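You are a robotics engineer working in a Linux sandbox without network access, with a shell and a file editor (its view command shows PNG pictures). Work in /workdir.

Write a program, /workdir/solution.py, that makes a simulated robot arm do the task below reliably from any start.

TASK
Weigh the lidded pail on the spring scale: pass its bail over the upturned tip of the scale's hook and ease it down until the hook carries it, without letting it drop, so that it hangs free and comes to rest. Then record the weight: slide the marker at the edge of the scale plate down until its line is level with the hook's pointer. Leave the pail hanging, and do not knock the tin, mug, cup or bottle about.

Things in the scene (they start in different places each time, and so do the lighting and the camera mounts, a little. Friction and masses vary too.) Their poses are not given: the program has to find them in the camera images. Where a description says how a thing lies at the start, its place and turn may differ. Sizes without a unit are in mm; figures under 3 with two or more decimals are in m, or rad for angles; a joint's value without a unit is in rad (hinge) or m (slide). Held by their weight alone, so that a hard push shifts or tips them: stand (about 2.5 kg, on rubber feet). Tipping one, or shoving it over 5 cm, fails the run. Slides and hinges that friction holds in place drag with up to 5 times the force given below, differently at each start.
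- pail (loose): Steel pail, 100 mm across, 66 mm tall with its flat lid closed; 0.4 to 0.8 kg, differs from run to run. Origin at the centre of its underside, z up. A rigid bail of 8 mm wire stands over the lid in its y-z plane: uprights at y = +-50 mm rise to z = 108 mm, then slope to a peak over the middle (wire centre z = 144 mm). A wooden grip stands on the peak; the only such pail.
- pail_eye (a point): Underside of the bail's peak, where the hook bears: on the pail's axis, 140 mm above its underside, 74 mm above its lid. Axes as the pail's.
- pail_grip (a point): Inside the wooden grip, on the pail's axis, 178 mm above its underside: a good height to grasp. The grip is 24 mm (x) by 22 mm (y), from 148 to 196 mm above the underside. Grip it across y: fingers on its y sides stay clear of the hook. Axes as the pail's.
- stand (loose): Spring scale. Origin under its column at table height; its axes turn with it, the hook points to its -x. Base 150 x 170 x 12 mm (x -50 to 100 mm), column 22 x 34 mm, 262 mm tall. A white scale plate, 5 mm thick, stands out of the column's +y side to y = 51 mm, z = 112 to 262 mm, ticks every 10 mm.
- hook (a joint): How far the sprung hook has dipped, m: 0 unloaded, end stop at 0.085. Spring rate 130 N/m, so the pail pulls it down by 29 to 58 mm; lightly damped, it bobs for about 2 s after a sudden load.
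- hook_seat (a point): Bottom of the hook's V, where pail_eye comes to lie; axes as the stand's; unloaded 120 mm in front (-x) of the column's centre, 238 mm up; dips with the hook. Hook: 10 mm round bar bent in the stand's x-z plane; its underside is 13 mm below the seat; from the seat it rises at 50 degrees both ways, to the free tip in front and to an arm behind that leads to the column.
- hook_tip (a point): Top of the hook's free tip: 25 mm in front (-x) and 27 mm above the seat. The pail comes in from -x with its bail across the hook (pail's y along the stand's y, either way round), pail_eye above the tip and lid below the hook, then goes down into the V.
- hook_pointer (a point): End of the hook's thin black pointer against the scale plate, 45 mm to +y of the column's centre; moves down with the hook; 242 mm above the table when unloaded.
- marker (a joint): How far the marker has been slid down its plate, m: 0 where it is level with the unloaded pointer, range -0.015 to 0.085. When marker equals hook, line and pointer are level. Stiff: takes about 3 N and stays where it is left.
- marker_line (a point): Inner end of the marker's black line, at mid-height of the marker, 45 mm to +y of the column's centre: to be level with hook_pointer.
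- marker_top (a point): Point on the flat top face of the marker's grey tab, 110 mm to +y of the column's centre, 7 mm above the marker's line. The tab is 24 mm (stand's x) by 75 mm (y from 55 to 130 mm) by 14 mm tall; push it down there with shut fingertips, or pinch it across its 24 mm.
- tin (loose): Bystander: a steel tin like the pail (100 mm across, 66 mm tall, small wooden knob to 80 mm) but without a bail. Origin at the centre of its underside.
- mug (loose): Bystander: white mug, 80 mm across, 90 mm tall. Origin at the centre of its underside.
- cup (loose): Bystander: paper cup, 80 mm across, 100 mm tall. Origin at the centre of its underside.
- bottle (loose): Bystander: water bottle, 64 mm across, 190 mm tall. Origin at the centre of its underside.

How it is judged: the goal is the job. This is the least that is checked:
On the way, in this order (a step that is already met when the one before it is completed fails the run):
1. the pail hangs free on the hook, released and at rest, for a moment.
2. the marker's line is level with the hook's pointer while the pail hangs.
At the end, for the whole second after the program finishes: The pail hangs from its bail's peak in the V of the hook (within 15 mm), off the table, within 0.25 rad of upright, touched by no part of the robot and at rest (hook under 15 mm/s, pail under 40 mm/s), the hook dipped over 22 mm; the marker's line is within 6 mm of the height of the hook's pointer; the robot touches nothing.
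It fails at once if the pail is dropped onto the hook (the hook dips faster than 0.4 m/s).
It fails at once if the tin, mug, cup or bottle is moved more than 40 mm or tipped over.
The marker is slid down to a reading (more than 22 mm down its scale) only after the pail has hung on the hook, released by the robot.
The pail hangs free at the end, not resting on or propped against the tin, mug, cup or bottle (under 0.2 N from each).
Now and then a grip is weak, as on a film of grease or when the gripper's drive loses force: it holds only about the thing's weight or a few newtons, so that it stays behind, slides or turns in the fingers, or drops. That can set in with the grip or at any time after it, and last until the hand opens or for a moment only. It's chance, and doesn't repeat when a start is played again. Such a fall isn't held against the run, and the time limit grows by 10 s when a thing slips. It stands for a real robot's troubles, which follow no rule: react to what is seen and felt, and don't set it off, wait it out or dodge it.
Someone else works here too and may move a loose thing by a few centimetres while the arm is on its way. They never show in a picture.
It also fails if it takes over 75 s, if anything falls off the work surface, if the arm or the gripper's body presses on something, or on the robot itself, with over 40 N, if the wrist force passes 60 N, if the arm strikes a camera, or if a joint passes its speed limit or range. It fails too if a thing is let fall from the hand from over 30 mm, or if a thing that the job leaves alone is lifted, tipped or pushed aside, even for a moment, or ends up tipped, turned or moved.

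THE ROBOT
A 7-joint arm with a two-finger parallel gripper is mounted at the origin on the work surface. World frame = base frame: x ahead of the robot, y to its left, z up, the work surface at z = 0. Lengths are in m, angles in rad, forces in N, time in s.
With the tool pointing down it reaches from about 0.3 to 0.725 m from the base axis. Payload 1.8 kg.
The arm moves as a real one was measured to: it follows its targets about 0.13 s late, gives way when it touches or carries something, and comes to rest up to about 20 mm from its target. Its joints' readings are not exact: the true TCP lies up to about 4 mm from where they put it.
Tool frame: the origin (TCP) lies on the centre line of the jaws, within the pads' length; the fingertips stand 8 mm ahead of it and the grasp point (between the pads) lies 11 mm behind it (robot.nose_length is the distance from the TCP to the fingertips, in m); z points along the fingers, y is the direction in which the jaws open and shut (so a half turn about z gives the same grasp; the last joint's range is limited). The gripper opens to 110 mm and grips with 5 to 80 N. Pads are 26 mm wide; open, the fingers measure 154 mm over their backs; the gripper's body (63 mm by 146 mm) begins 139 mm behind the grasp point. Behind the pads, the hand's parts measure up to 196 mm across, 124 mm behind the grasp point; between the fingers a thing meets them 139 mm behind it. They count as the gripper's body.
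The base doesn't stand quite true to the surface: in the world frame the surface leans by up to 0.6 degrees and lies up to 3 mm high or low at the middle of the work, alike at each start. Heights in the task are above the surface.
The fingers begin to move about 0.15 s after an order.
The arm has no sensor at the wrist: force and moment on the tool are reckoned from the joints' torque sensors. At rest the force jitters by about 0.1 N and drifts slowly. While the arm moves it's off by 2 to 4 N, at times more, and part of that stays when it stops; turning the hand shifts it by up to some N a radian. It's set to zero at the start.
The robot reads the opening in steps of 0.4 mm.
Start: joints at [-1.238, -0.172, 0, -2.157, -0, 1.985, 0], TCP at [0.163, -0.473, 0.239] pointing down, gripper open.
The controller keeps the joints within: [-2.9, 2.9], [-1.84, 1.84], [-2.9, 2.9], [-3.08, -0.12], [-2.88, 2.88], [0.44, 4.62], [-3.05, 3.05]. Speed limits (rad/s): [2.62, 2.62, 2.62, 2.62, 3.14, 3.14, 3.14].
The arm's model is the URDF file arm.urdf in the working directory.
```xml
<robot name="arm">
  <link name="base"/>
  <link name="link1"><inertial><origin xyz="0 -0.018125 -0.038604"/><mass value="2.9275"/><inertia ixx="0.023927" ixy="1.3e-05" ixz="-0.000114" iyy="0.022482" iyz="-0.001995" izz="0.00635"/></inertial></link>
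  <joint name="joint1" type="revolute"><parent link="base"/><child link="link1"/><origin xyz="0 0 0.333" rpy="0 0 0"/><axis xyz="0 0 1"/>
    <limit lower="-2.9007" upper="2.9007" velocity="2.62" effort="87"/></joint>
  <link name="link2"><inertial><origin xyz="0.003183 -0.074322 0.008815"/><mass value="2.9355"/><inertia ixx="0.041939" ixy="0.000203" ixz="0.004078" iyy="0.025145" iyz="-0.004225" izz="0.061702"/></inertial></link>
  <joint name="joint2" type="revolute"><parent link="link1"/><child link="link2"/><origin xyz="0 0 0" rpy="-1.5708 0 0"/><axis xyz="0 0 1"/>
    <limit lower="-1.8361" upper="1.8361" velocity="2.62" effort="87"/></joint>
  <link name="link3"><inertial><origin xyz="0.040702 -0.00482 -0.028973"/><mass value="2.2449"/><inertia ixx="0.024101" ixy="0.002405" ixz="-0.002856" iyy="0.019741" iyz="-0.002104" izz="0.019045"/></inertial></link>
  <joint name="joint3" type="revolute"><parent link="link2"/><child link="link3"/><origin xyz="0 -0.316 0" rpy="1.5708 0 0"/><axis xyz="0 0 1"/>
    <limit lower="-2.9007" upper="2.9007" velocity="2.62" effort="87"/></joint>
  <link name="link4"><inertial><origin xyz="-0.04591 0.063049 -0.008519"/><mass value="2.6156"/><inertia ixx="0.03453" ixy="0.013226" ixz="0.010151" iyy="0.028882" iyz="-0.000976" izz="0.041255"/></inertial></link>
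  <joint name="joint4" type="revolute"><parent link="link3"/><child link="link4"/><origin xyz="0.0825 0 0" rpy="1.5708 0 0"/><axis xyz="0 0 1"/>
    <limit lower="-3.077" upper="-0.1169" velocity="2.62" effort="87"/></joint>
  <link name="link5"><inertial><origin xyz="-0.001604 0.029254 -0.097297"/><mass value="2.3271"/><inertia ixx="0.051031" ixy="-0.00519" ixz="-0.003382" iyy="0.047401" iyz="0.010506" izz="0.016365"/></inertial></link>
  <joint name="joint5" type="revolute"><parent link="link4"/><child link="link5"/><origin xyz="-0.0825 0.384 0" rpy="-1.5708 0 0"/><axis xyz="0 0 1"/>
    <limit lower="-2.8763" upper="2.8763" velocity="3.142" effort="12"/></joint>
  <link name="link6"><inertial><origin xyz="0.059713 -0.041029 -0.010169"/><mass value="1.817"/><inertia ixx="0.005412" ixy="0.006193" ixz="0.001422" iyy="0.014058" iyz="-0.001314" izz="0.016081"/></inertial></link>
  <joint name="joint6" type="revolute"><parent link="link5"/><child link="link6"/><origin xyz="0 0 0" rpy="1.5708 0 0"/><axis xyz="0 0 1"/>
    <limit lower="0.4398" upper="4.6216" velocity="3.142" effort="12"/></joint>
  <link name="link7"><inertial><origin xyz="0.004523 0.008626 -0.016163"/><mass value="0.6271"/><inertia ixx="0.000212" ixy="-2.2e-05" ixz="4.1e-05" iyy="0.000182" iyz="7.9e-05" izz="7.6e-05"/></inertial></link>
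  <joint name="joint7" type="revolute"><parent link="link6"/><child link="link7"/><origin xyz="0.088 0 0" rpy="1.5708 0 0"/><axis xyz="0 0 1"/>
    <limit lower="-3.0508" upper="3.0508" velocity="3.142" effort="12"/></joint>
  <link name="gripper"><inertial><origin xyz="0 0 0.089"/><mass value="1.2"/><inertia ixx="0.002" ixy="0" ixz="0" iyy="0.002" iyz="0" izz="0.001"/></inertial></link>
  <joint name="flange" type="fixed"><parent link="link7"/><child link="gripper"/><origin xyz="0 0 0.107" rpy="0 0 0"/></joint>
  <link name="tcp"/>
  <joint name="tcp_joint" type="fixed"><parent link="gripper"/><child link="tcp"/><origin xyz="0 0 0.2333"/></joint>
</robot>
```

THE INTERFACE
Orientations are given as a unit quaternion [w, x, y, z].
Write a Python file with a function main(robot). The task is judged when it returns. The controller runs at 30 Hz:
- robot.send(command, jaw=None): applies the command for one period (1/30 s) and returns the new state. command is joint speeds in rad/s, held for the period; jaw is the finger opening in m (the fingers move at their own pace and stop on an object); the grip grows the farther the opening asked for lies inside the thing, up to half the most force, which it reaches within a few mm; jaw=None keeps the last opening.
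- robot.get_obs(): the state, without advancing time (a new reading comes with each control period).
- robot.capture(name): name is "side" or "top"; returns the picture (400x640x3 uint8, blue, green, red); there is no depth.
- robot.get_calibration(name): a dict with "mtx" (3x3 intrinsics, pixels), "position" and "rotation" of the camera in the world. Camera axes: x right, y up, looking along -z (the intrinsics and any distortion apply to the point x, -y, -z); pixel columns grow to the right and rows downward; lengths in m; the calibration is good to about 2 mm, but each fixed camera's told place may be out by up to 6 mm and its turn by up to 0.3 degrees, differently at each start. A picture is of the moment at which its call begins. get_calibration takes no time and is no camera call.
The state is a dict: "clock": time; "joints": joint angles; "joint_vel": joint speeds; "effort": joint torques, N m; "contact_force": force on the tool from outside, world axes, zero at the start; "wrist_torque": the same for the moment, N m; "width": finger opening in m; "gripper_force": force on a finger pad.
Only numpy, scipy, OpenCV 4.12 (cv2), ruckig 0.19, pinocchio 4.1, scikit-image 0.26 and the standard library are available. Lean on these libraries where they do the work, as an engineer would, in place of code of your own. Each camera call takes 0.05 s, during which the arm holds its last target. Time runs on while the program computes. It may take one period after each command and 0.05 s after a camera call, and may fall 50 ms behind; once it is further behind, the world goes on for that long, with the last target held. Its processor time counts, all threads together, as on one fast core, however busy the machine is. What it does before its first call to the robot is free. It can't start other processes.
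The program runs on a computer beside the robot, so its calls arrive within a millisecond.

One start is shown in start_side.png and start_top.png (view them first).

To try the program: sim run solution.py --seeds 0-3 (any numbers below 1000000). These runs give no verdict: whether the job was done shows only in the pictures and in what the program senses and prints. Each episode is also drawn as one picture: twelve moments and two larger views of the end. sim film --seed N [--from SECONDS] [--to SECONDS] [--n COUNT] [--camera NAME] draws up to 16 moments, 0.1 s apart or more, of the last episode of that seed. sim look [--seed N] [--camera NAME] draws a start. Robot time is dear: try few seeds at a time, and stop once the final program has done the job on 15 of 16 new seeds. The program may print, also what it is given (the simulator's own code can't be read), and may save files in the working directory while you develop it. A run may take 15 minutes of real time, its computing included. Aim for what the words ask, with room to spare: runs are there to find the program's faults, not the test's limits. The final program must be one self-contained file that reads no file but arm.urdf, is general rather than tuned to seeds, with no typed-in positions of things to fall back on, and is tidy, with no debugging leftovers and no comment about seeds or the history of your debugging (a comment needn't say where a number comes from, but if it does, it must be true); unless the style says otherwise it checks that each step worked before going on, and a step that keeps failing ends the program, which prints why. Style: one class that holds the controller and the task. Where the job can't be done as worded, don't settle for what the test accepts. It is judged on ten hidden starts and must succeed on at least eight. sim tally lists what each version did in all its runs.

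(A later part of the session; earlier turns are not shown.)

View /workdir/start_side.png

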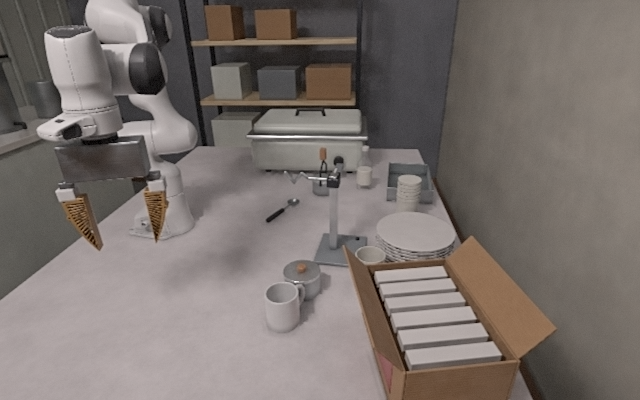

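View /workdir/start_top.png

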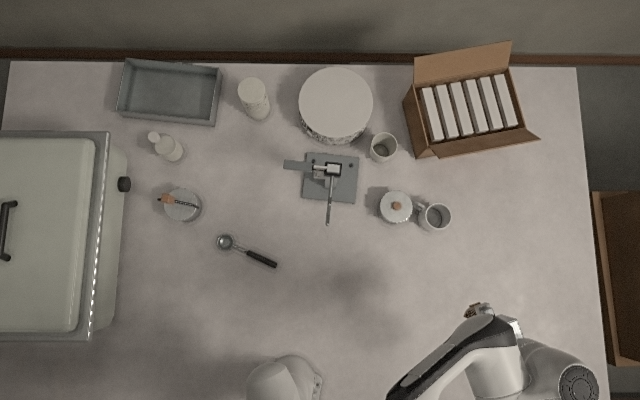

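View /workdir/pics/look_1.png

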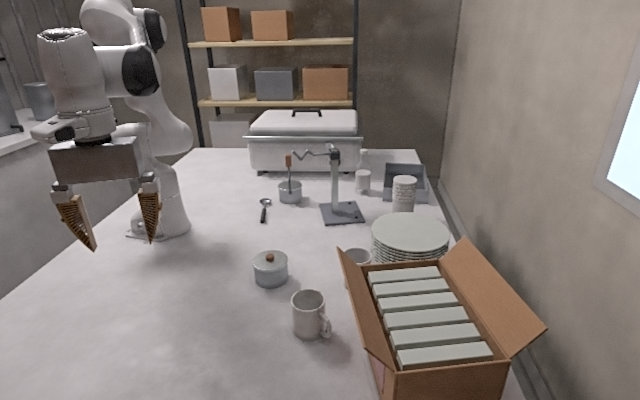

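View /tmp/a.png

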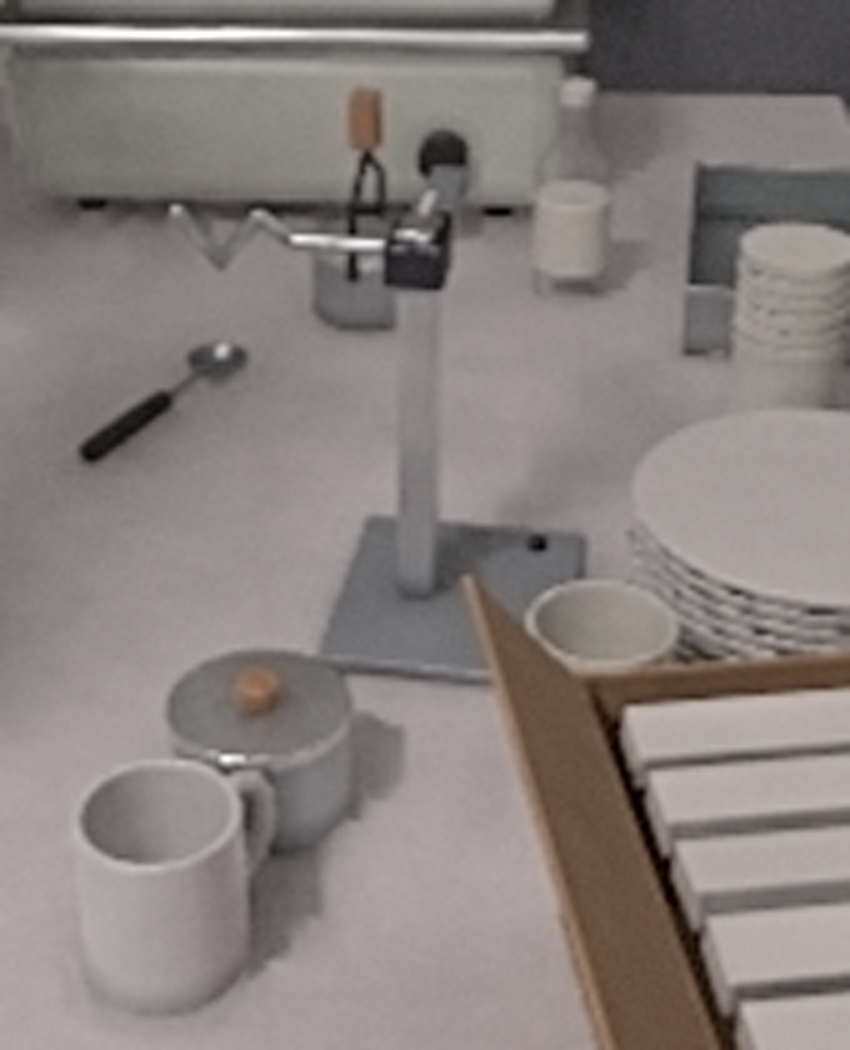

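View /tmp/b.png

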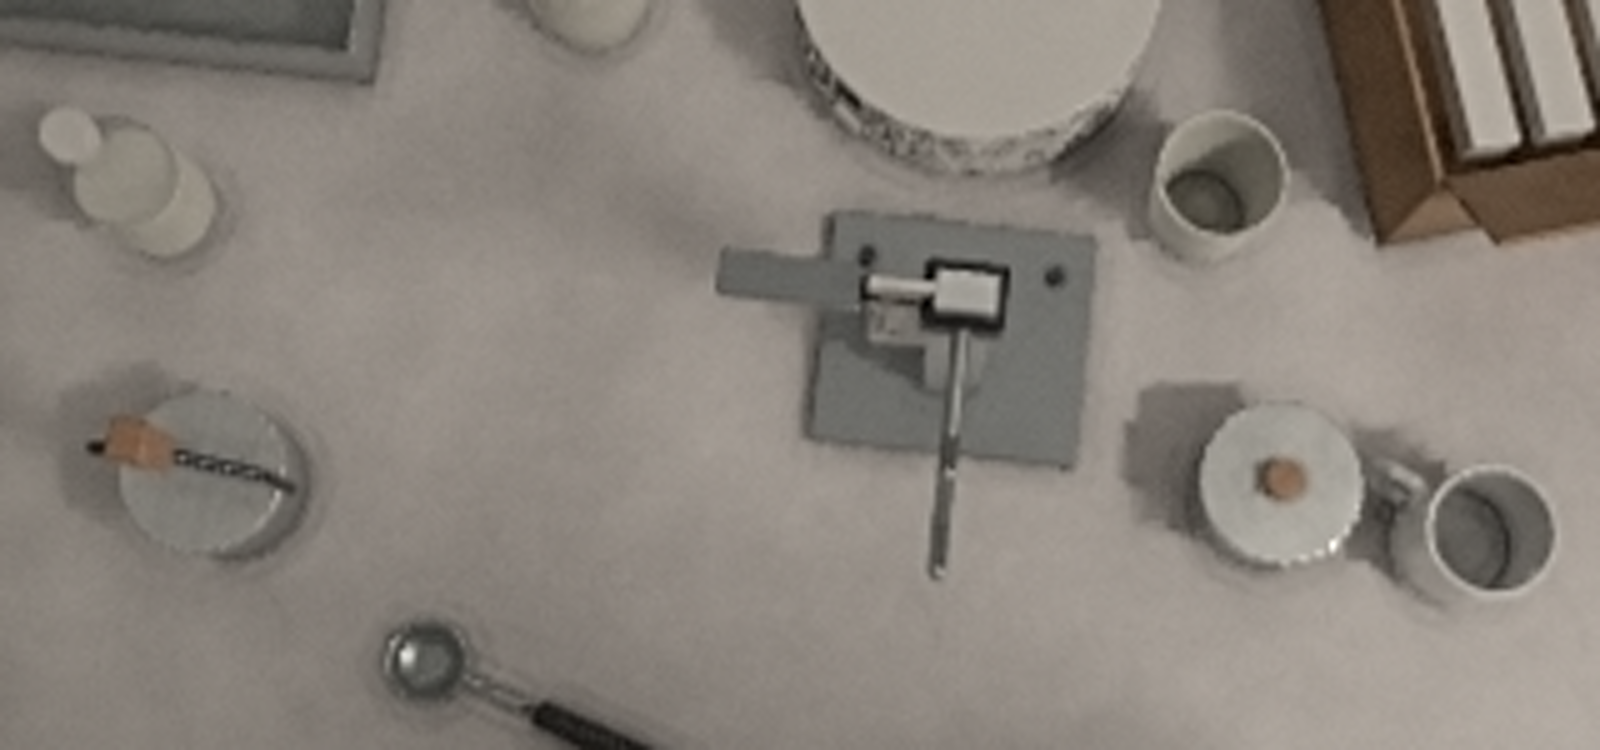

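```bash
cd /workdir; mkdir -p data; cat > cap.py <<'E'
import numpy as np, cv2, pickle, os, time
def main(robot):
    d={}
    for n in ("side","top"):
        d[n]=[robot.capture(n) for _ in range(2)]; d[n+"_cal"]=robot.get_calibration(n)
    d["obs"]=robot.get_obs()
    import hashlib
    h=hashlib.md5(np.array(d["top_cal"]["position"]).tobytes()).hexdigest()[:6]
    pickle.dump(d,open(f"data/s_{h}.pkl","wb"))
    print(h, d["side_cal"], d["top_cal"], d["obs"], [a for a in dir(robot) if a[0]!='_'], robot.nose_length)
E
time sim run cap.py --seeds 0-1; ls data pics
```

```text
seed 0: ran (1.5 s)
  peaks (forces smoothed over 0.04 s; joint_speed as a share of its limit): {'wrist_N': 0.05, 'joint_speed': 0.0}
  printed:
    a72435 {'mtx': array([[369.01104985,   0.        , 320.00795249],
           [  0.        , 369.01104985, 198.80029605],
           [  0.        ,   0.        ,   1.        ]]), 'position': array([ 0.66387284, -1.1301614 ,  0.6384549 ]), 'rotation': array([0.83910105, 0.5414716 , 0.02383636, 0.04636561])} {'mtx': array([[422.03060912,   0.        , 320.62363219],
           [  0.        , 422.03060912, 186.79026481],
           [  0.        ,   0.        ,   1.        ]]), 'position': array([ 0.36445357, -0.10517681,  1.29264225]), 'rotation': array([-0.70174378, -0.06247667,  0.0584006 ,  0.70727767])} {'clock': 0.2, 'joints': array([-1.23796691e+00, -1.70713673e-01,  3.74325992e-05, -2.15686552e+00,
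            2.01202724e-05,  1.98520793e+00,  2.10430448e-05]), 'joint_vel': array([-0.00038588,  0.00114749, -0.00018455,  0.00316182,  0.00052012,
            0.00045455, -0.00012199]), 'effort': array([ -0.07204026, -26.91572249,  -0.27371397,  25.29897119,
             0.72194102,   2.84538907,  -0.05199418]), 'contact_force': array([-0.18044116, -0.10932633, -0.22016192]), 'wrist_torque': array([-0.00292013,  0.00043607,  0.00383801]), 'gripper_force': 0.0, 'width': 0.11052000000000001} ['MotionError', 'capture', 'get_calibration', 'get_obs', 'nose_length', 'send'] 0.008
seed 1: ran (1.5 s)
  peaks (forces smoothed over 0.04 s; joint_speed as a share of its limit): {'wrist_N': 0.05, 'joint_speed': 0.0}
  printed:
    7b3626 {'mtx': array([[369.01104985,   0.        , 320.00795249],
           [  0.        , 369.01104985, 198.80029605],
           [  0.        ,   0.        ,   1.        ]]), 'position': array([ 0.66343816, -1.11595086,  0.65298988]), 'rotation': array([0.84377934, 0.53469635, 0.03419011, 0.03110099])} {'mtx': array([[422.03060912,   0.        , 320.62363219],
           [  0.        , 422.03060912, 186.79026481],
           [  0.        ,   0.        ,   1.        ]]), 'position': array([ 0.34694554, -0.0947768 ,  1.31378573]), 'rotation': array([-0.69681395, -0.06719632,  0.05962837,  0.71160342])} {'clock': 0.2, 'joints': array([-1.23800603e+00, -1.70683578e-01,  5.77535294e-05, -2.15686736e+00,
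           -2.31572808e-05,  1.98520574e+00, -5.04735960e-06]), 'joint_vel': array([ 0.00039955, -0.00071653,  0.0003345 ,  0.00155455,  0.00085597,
           -0.00094973, -0.00012199]), 'effort': array([-1.03382199e-01, -2.69417228e+01, -2.91953991e-01,  2.53723076e+01,
            7.06368159e-01,  2.75824123e+00, -8.29186098e-03]), 'contact_force': array([-0.04936797, -0.10109817, -0.18637428]), 'wrist_torque': array([ 0.00143067, -0.00744976,  0.00708837]), 'gripper_force': 0.0, 'width': 0.11052000000000001} ['MotionError', 'capture', 'get_calibration', 'get_obs', 'nose_length', 'send'] 0.008
2 run
data:
s_7b3626.pkl
s_a72435.pkl

pics:
look_1.png

real	0m11.209s
user	0m0.117s
sys	0m0.062s
```

```bash
cd /workdir; sed -i 's/    print(h, .*/    print("ID",h)/' cap.py; time sim run cap.py --seeds 2-19 | grep -E "seed|ID" | paste - - > /tmp/ids; cat /tmp/ids; ls pics
```

```text
seed 2: ran (1.5 s)	    ID 7a12d6
seed 3: ran (1.5 s)	    ID 7fe6f3
seed 4: ran (1.5 s)	    ID 0eb662
seed 5: ran (1.5 s)	    ID 762766
seed 6: ran (1.5 s)	    ID 5b3f73
seed 7: ran (1.5 s)	    ID f4adaf
seed 8: ran (1.5 s)	    ID 69b41f
seed 9: ran (1.5 s)	    ID 4b44ea
seed 10: ran (1.5 s)	    ID aa38ab
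seed 11: ran (1.5 s)	    ID 2ba37a
seed 12: ran (1.5 s)	    ID b8928a
seed 13: ran (1.5 s)	    ID 81a326
seed 14: ran (1.5 s)	    ID a14df4
seed 15: ran (1.5 s)	    ID 7342bd
seed 16: ran (1.5 s)	    ID 7ad739
seed 17: ran (1.5 s)	    ID b77d38
seed 18: ran (1.5 s)	    ID e8e4dc
seed 19: ran (1.5 s)	    ID 57f8f9
look_1.png

real	1m5.992s
user	0m0.086s
sys	0m0.032s
```

```bash
cd /workdir; mv data/s_a72435.pkl data/0.pkl; mv data/s_7b3626.pkl data/1.pkl; awk '{gsub(":","",$2); print "mv data/s_"$NF".pkl data/"$2".pkl"}' /tmp/ids | sh; python3 -c "
import cv2,pickle,numpy as np
D=[pickle.load(open(f'data/{i}.pkl','rb')) for i in range(20)]
def lab(im,i):
    im=im.copy();cv2.putText(im,str(i),(5,15),0,.5,(0,0,255),1);return im
T=[lab(d['top'][0][60:310,110:510],i) for i,d in enumerate(D)]
cv2.imwrite('/tmp/T.png',np.vstack([np.hstack(T[i*4:i*4+4]) for i in range(5)]))
T=[lab(d['side'][0][110:370,180:500],i) for i,d in enumerate(D)]
cv2.imwrite('/tmp/S.png',np.vstack([np.hstack(T[i*5:i*5+5]) for i in range(4)]))
print(np.std(D[0]['top'][0].astype(float)-D[0]['top'][1]))
"
```

View /tmp/T.png

View /tmp/S.png

```text
2.0677643466761744
```

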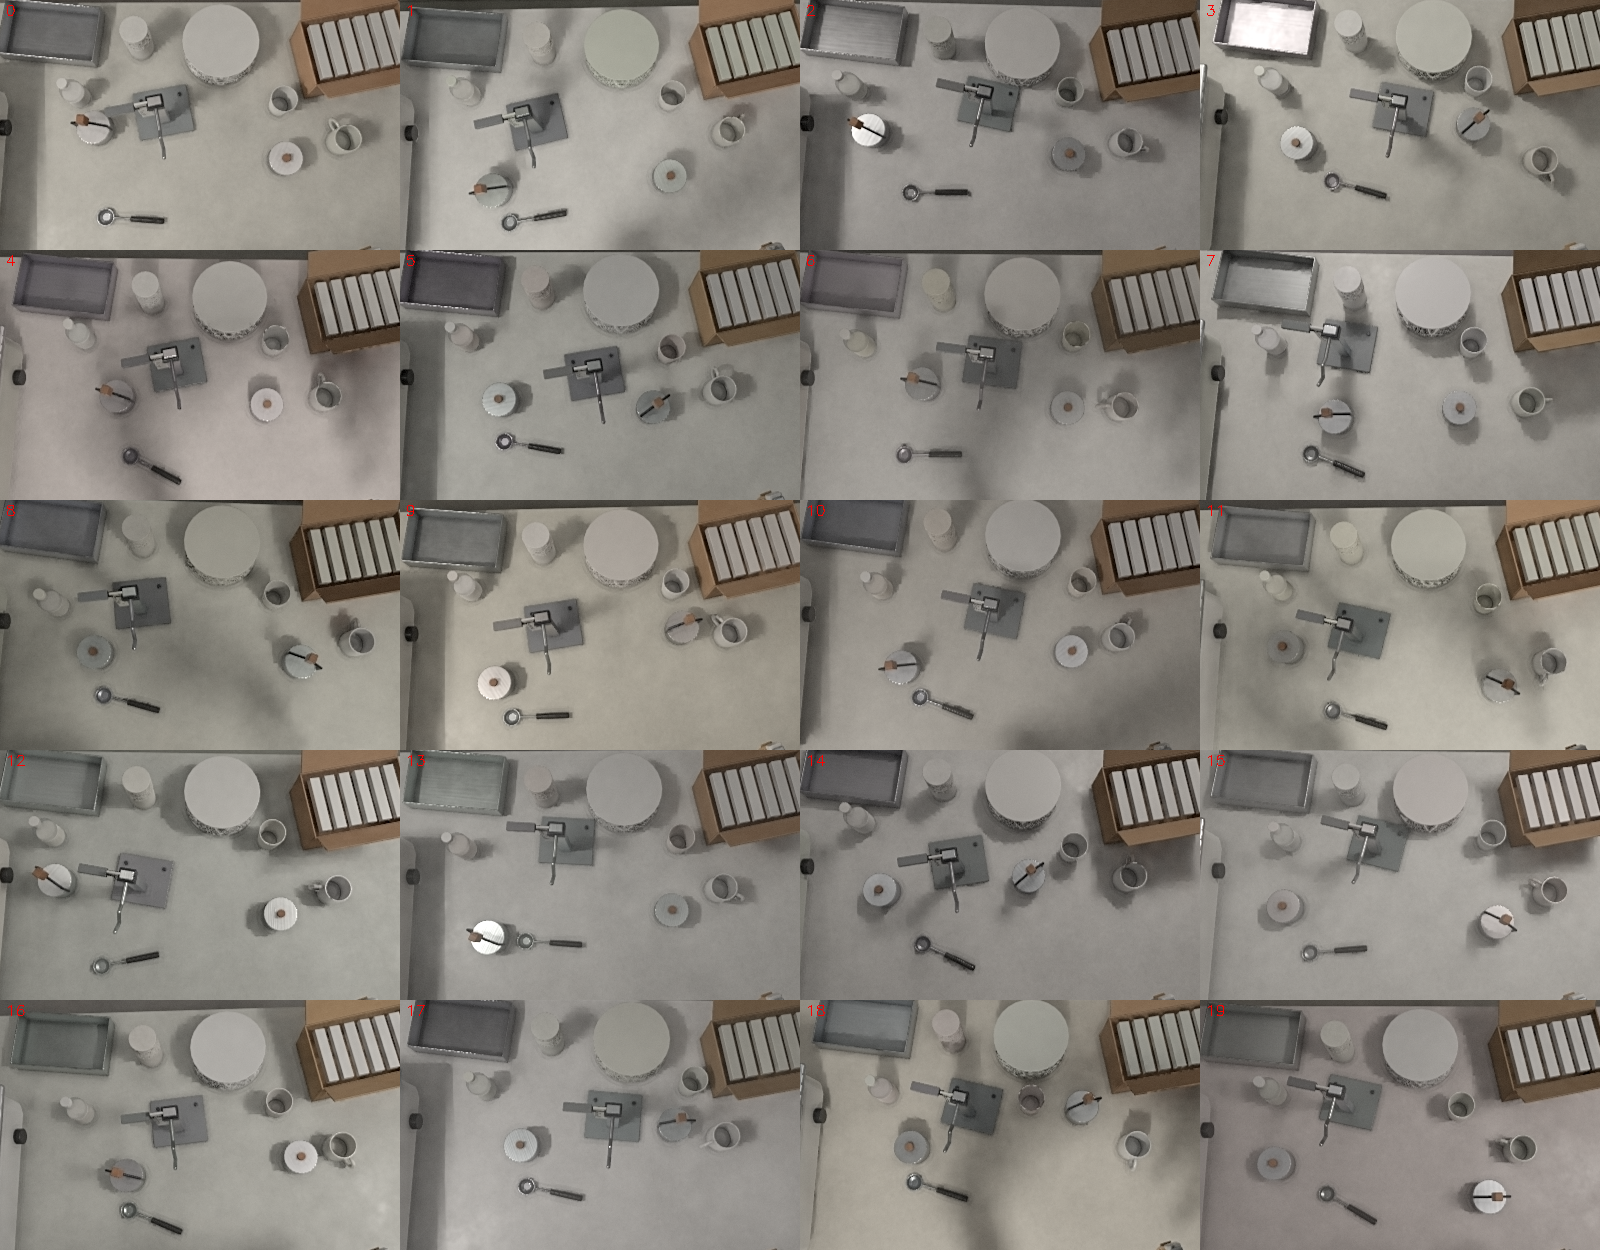

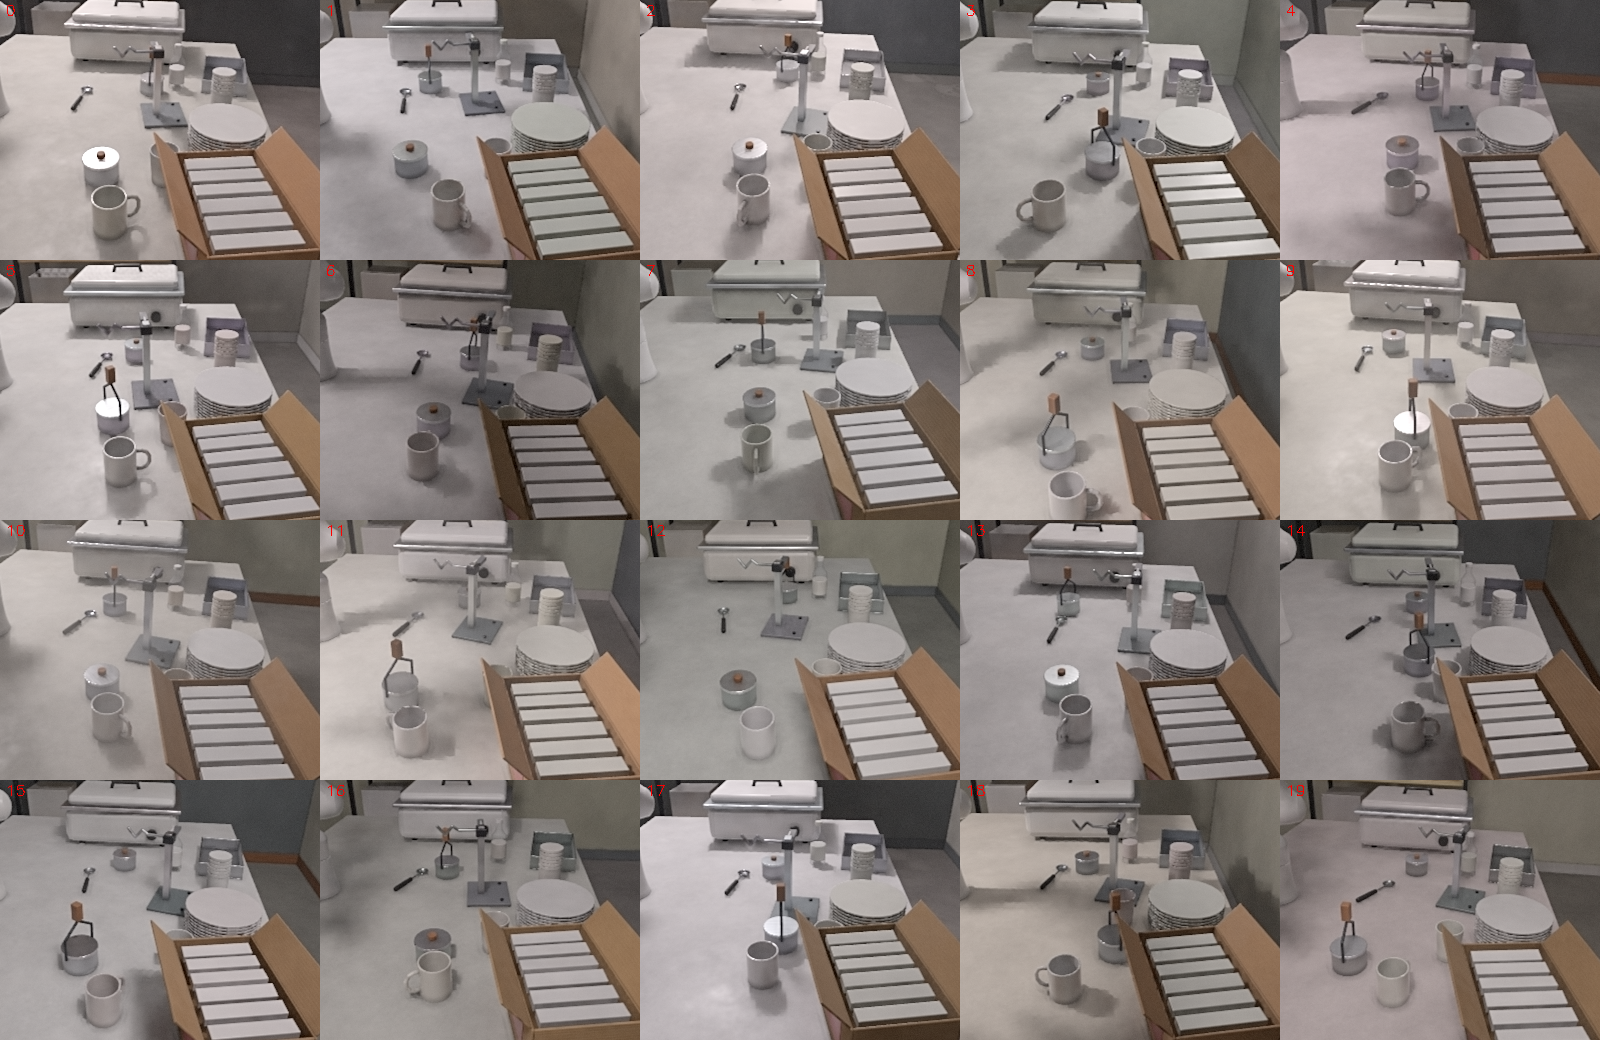

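```bash
cd /workdir; cat > dev.py <<'E'
import cv2,pickle,numpy as np
from scipy.spatial.transform import Rotation as Rot
def load(i): return pickle.load(open(f'data/{i}.pkl','rb'))
class Cam:
    def __init__(s,c):
        s.K=np.array(c['mtx']);s.p=np.array(c['position']);q=c['rotation']
        s.R=Rot.from_quat([*q[1:],q[0]]).as_matrix()@np.diag([1,-1,-1])
    def project(s,P):
        c=(P-s.p)@s.R@s.K.T;return c[...,:2]/c[...,2:]
    def plane(s,uv,z):
        d=s.R@np.linalg.solve(s.K,[*uv,1]);return s.p+d*(z-s.p[2])/d[2]
def zoom(im,c,w,h,k):
    M=np.array([[k,0,-k*(c[0]-w/2)],[0,k,-k*(c[1]-h/2)]],float)
    return cv2.warpAffine(im,M,(w*k,h*k),flags=cv2.INTER_CUBIC),M
E
python3 -c "
from dev import *
C={0:(265,162),1:(231,175),7:(242,140),12:(238,186),17:(328,168),5:(304,176)}
rows=[[],[]]
for i in (1,12,17):
    d=load(i);t=Cam(d['top_cal']);s=Cam(d['side_cal'])
    P=t.plane(C[i],.262);print(P)
    rows[0].append(zoom(np.mean(d['top'],0).astype('uint8'),np.array(C[i])+[-5,15],100,100,6)[0])
    rows[1].append(zoom(np.mean(d['side'],0).astype('uint8'),s.project(P)+[-15,30],100,100,6)[0])
cv2.imwrite('/tmp/a.png',np.vstack([np.hstack(r) for r in rows]))
"
```

View /tmp/a.png

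```text
[0.57367225 0.14277097 0.262     ]
[0.54135573 0.11230669 0.262     ]
[ 0.57878585 -0.0875054   0.262     ]
```

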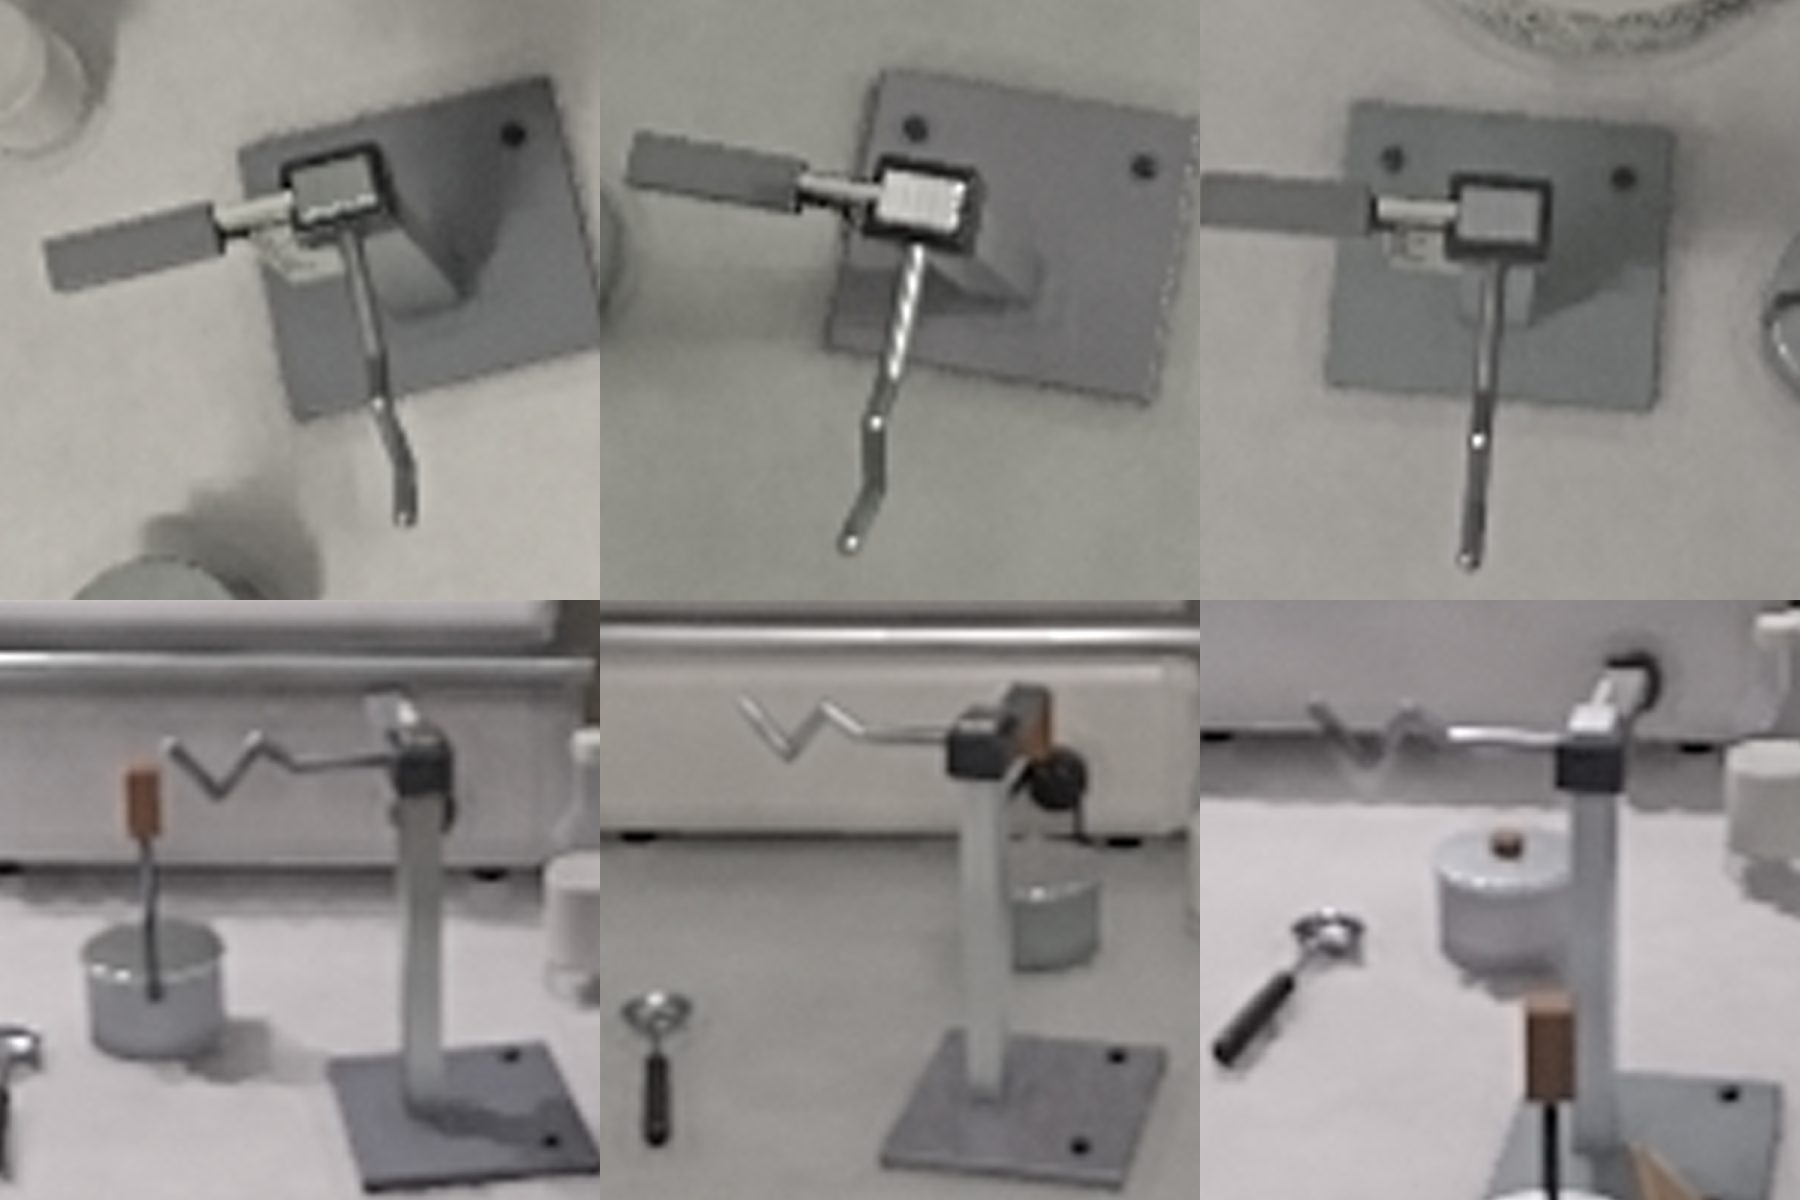

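```bash
cd /workdir; cat > per.py <<'E'
from dev import *
import itertools,time
MM=1e-3
def place(pts,poses):
    poses=np.atleast_2d(poses)
    c,s=np.cos(poses[:,2:3]),np.sin(poses[:,2:3])
    return np.stack([poses[:,0:1]+c*pts[:,0]-s*pts[:,1],poses[:,1:2]+s*pts[:,0]+c*pts[:,1],0*c+pts[:,2]],-1)
def sample(im,uv):
    uv=uv.astype(np.float32)
    return cv2.remap(im,uv[...,0],uv[...,1],cv2.INTER_LINEAR,borderMode=cv2.BORDER_REPLICATE)
def edge(a,b,out,sign,n):
    p=np.linspace(a,b,2*n+1)[1::2]
    return np.hstack([(p-out)*MM,(p+np.array(out))*MM,np.full((n,1),sign)])
def rect(x0,x1,y0,y1,z,sign,nx,ny,d=2.5):
    return np.vstack([edge((x0,y0,z),(x1,y0,z),(0,-d,0),sign,nx),edge((x0,y1,z),(x1,y1,z),(0,d,0),sign,nx),
                      edge((x0,y0,z),(x0,y1,z),(-d,0,0),sign,ny),edge((x1,y0,z),(x1,y1,z),(d,0,0),sign,ny)])
HOOK=[(-17,0,242),(-77,0,242),(-95,0,260),(-120,0,230),(-145,0,260)]
def bar(path,side,r,sign,n):
    side=np.array(side,float)
    return np.vstack([edge(np.add(a,s*r*side),np.add(b,s*r*side),s*2.5*side,sign,k) for a,b,k in zip(path,path[1:],n) for s in(-1,1)])
STAND=np.vstack([rect(-50,100,-85,85,12,0,12,12,3.5),rect(-12,12,55,130,249,1,4,10),rect(-17,17,-23,23,257,1,5,6),rect(-11,11,-17,17,262,-1,4,5),bar(HOOK,(0,1,0),5,0,(8,3,4,4))])
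def pailmodel():
    a=np.linspace(0,2*np.pi,32,endpoint=False);u=np.c_[np.cos(a),np.sin(a),0*a]
    lid=np.c_[(u*47+[0,0,66])*MM,(u*53+[0,0,66])*MM,0*a]
    parts=[lid]
    for s in(-1,1):
        for t in (-1,1):
            parts.append(edge((3.5*t,50*s,108),(3.5*t,14*s,134),(3.5*t,0,0),1,8))
            parts.append(edge((3.5*t,50*s,70),(3.5*t,50*s,108),(3.5*t,0,0),1,3))
    return np.vstack(parts)
PAIL=pailmodel()
def logim(im,s=.7):
    return np.log(cv2.GaussianBlur(cv2.cvtColor(im,cv2.COLOR_BGR2GRAY).astype(np.float32),(0,0),s)+15)
def score(cam,L,model,poses):
    c=sample(L,cam.project(place(model[:,3:6],poses)))-sample(L,cam.project(place(model[:,:3],poses)))
    c=np.where(model[:,6]==0,np.abs(c),c*model[:,6])
    return (c/(np.abs(c)+.2)).mean(1)
STEPS=np.array(list(itertools.product((0,-1,1),repeat=3)))
def climb(f,p,step,rounds=5):
    step=np.array(step)
    for _ in range(rounds):
        for _ in range(8):
            c=p+STEPS*step;s=f(c);k=s.argmax();p=c[k]
            if k==0:break
        step=step/2
    return p,s[k]
def find_stand(cam,im):
    L=logim(im)
    dark=cv2.GaussianBlur(cv2.morphologyEx(L,cv2.MORPH_BLACKHAT,np.ones((7,7))),(0,0),5)
    v,u=np.nonzero(dark==cv2.dilate(dark,np.ones((9,9))))
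    xy=np.array([cam.plane(p,.257)[:2] for p in zip(u,v)])
    r=np.hypot(*xy.T);ok=(r>.3)&(r<.85)&(xy[:,0]>.2)
    xy=xy[ok][np.argsort(-dark[v,u][ok])[:12]]
    Lc=logim(im,1.2)
    res=[]
    for p in xy:
        g=np.array([(p[0]+a,p[1]+b,t) for a in(-.012,-.006,0,.006,.012) for b in(-.012,-.006,0,.006,.012) for t in np.arange(-1,1.01,.06)])
        s=score(cam,Lc,STAND,g)
        res.append(climb(lambda c:score(cam,L,STAND,c),g[s.argmax()],(.003,.003,.03)))
    res.sort(key=lambda r:-r[1]);return res
def orange(im):
    f=cv2.GaussianBlur(im.astype(np.float32),(0,0),.6);b,g,r=cv2.split(f)
    return (r-(g+b)/2)/(r+g+b+30)*3
def find_pail(cam,im):
    O=orange(im);L=logim(im)
    n,lab,st,cen=cv2.connectedComponentsWithStats((O>.22).astype('uint8'))
    res=[]
    for k in range(1,n):
        if 30<st[k,4]<300:
            p=cam.plane(cen[k],.172)
            g=np.array([(p[0],p[1],t) for t in np.arange(-1.57,1.57,.05)])
            s=score(cam,L,PAIL,g)
            q,sc=climb(lambda c:score(cam,L,PAIL,c),g[s.argmax()],(.002,.002,.03))
            res.append((q,sc,p[:2],st[k,4]))
    res.sort(key=lambda r:-r[1]);return res
def draw(cam,im,model,pose,c,w=100,h=100,k=4):
    z,M=zoom(im,c,w,h,k)
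    for uv in cam.project(place((model[:,:3]+model[:,3:6])/2,pose)[0]):
        cv2.circle(z,tuple(np.round(M@[*uv,1]).astype(int).tolist()),1,(0,0,255),-1)
    return z
if __name__=="__main__":
    np.set_printoptions(precision=3,suppress=True,linewidth=200)
    A=[];B=[]
    for i in range(20):
        d=load(i);cam=Cam(d['top_cal']);im=d['top'][0]
        t=time.time();r=find_stand(cam,im);t1=time.time();p=find_pail(cam,im)
        S=r[0][0];sec=[x[1] for x in r if np.hypot(*(x[0]-S)[:2])>.02][0]
        rel=place(np.array([[*(p[0][0]-S)[:2],0]]),[0,0,-S[2]])[0,0,:2]
        print(i,S,'%.2f %.2f'%(r[0][1],sec),'|',p[0][0],'%.2f'%p[0][1],np.array([x[1] for x in p[1:2]]),(p[0][2]-p[0][0][:2])*1e3,p[0][3],'rel',rel,'%.2f %.2f'%(t1-t,time.time()-t1))
        A.append(draw(cam,im,STAND,S,cam.project(np.array([S[0]-.03,S[1]+.03,.2])),100,100,4))
        B.append(draw(cam,im,PAIL,p[0][0],cam.project(np.array([*p[0][0][:2],.1])),60,60,5))
    cv2.imwrite('/tmp/a.png',np.vstack([np.hstack(A[i*4:i*4+4]) for i in range(3)]))
    cv2.imwrite('/tmp/b.png',np.vstack([np.hstack(B[i*5:i*5+5]) for i in range(4)]))
E
python3 per.py
```

View /tmp/a.png

View /tmp/b.png

```text
0 [0.61  0.042 0.181] 0.47 0.26 | [ 0.579  0.248 -0.105] 0.54 [0.218] [1. 1.] 113 rel [0.007 0.209] 0.87 0.04
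1 [0.583 0.141 0.226] 0.54 0.27 | [0.393 0.272 0.176] 0.56 [0.235] [0.25  0.625] 74 rel [-0.155  0.17 ] 0.83 0.05
2 [ 0.638 -0.025 -0.203] 0.54 0.25 | [ 0.565  0.33  -0.414] 0.57 [0.178] [ 0.5 -1.5] 93 rel [-0.144  0.333] 0.78 0.03
3 [ 0.593 -0.042 -0.166] 0.53 0.27 | [ 0.57  -0.261  0.726] 0.57 [0.215] [ 0.5   -1.375] 58 rel [ 0.013 -0.22 ] 0.78 0.03
4 [0.604 0.025 0.204] 0.48 0.25 | [ 0.518  0.209 -0.287] 0.49 [0.22] [ 1.    -0.875] 91 rel [-0.047  0.197] 0.82 0.04
5 [ 0.564 -0.052  0.159] 0.57 0.26 | [ 0.475 -0.22   0.621] 0.56 [0.22] [ 2.5  -3.75] 46 rel [-0.114 -0.152] 0.75 0.05
6 [ 0.61 -0.04 -0.13] 0.46 0.21 | [ 0.556  0.165 -0.17 ] 0.51 [0.114] [0.5 2. ] 62 rel [-0.08   0.196] 0.79 0.03
7 [ 0.653  0.134 -0.134] 0.46 0.24 | [0.45  0.149 0.119] 0.61 [0.17] [0.375 0.875] 50 rel [-0.203 -0.012] 0.76 0.03
8 [0.628 0.107 0.134] 0.53 0.25 | [ 0.477 -0.38  -0.442] 0.58 [0.225] [ 1.75 -3.75] 53 rel [-0.215 -0.462] 0.80 0.04
9 [0.58  0.085 0.14 ] 0.53 0.28 | [ 0.581 -0.308  0.288] 0.49 [0.237] [ 1.75  -3.125] 83 rel [-0.054 -0.39 ] 0.75 0.06
10 [ 0.583 -0.05  -0.182] 0.49 0.24 | [0.422 0.224 0.174] 0.55 [0.217] [ 1.    -0.125] 59 rel [-0.208  0.24 ] 0.81 0.05
11 [ 0.548  0.094 -0.242] 0.55 0.23 | [ 0.394 -0.339 -0.511] 0.53 [0.125] [0.5   1.125] 88 rel [-0.046 -0.457] 0.81 0.03
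12 [ 0.545  0.117 -0.173] 0.51 0.29 | [ 0.562  0.369 -0.674] 0.55 [0.167] [-0.125  0.25 ] 114 rel [-0.026  0.251] 0.81 0.03
13 [ 0.671  0.054 -0.072] 0.50 0.24 | [ 0.012 -0.852 -0.411] 0.25 [0.117] [-3.    -9.625] 211 rel [-0.592 -0.951] 0.86 0.03
14 [0.578 0.064 0.168] 0.54 0.23 | [ 0.557 -0.149  0.678] 0.58 [0.21] [0.625 1.125] 47 rel [-0.057 -0.207] 0.97 0.04
15 [ 0.653  0.039 -0.226] 0.49 0.23 | [ 0.431 -0.329 -0.516] 0.61 [] [ 0.625 -4.25 ] 38 rel [-0.134 -0.408] 0.81 0.03
16 [0.591 0.021 0.104] 0.50 0.24 | [ 0.445  0.175 -0.264] 0.48 [0.139] [1.   2.25] 88 rel [-0.129  0.169] 0.80 0.03
17 [ 0.576 -0.075 -0.062] 0.51 0.22 | [ 0.571 -0.256  0.139] 0.45 [0.165] [ 2.75  -4.125] 34 rel [ 0.006 -0.181] 0.98 0.04
18 [ 0.6    0.055 -0.22 ] 0.54 0.24 | [ 0.619 -0.288  0.375] 0.55 [0.25] [ 1.75  -1.125] 55 rel [ 0.094 -0.331] 0.97 0.05
19 [ 0.649  0.097 -0.224] 0.52 0.21 | [ 0.38  -0.327  0.028] 0.65 [0.226] [-0.25  -1.375] 46 rel [-0.168 -0.473] 1.07 0.04
```

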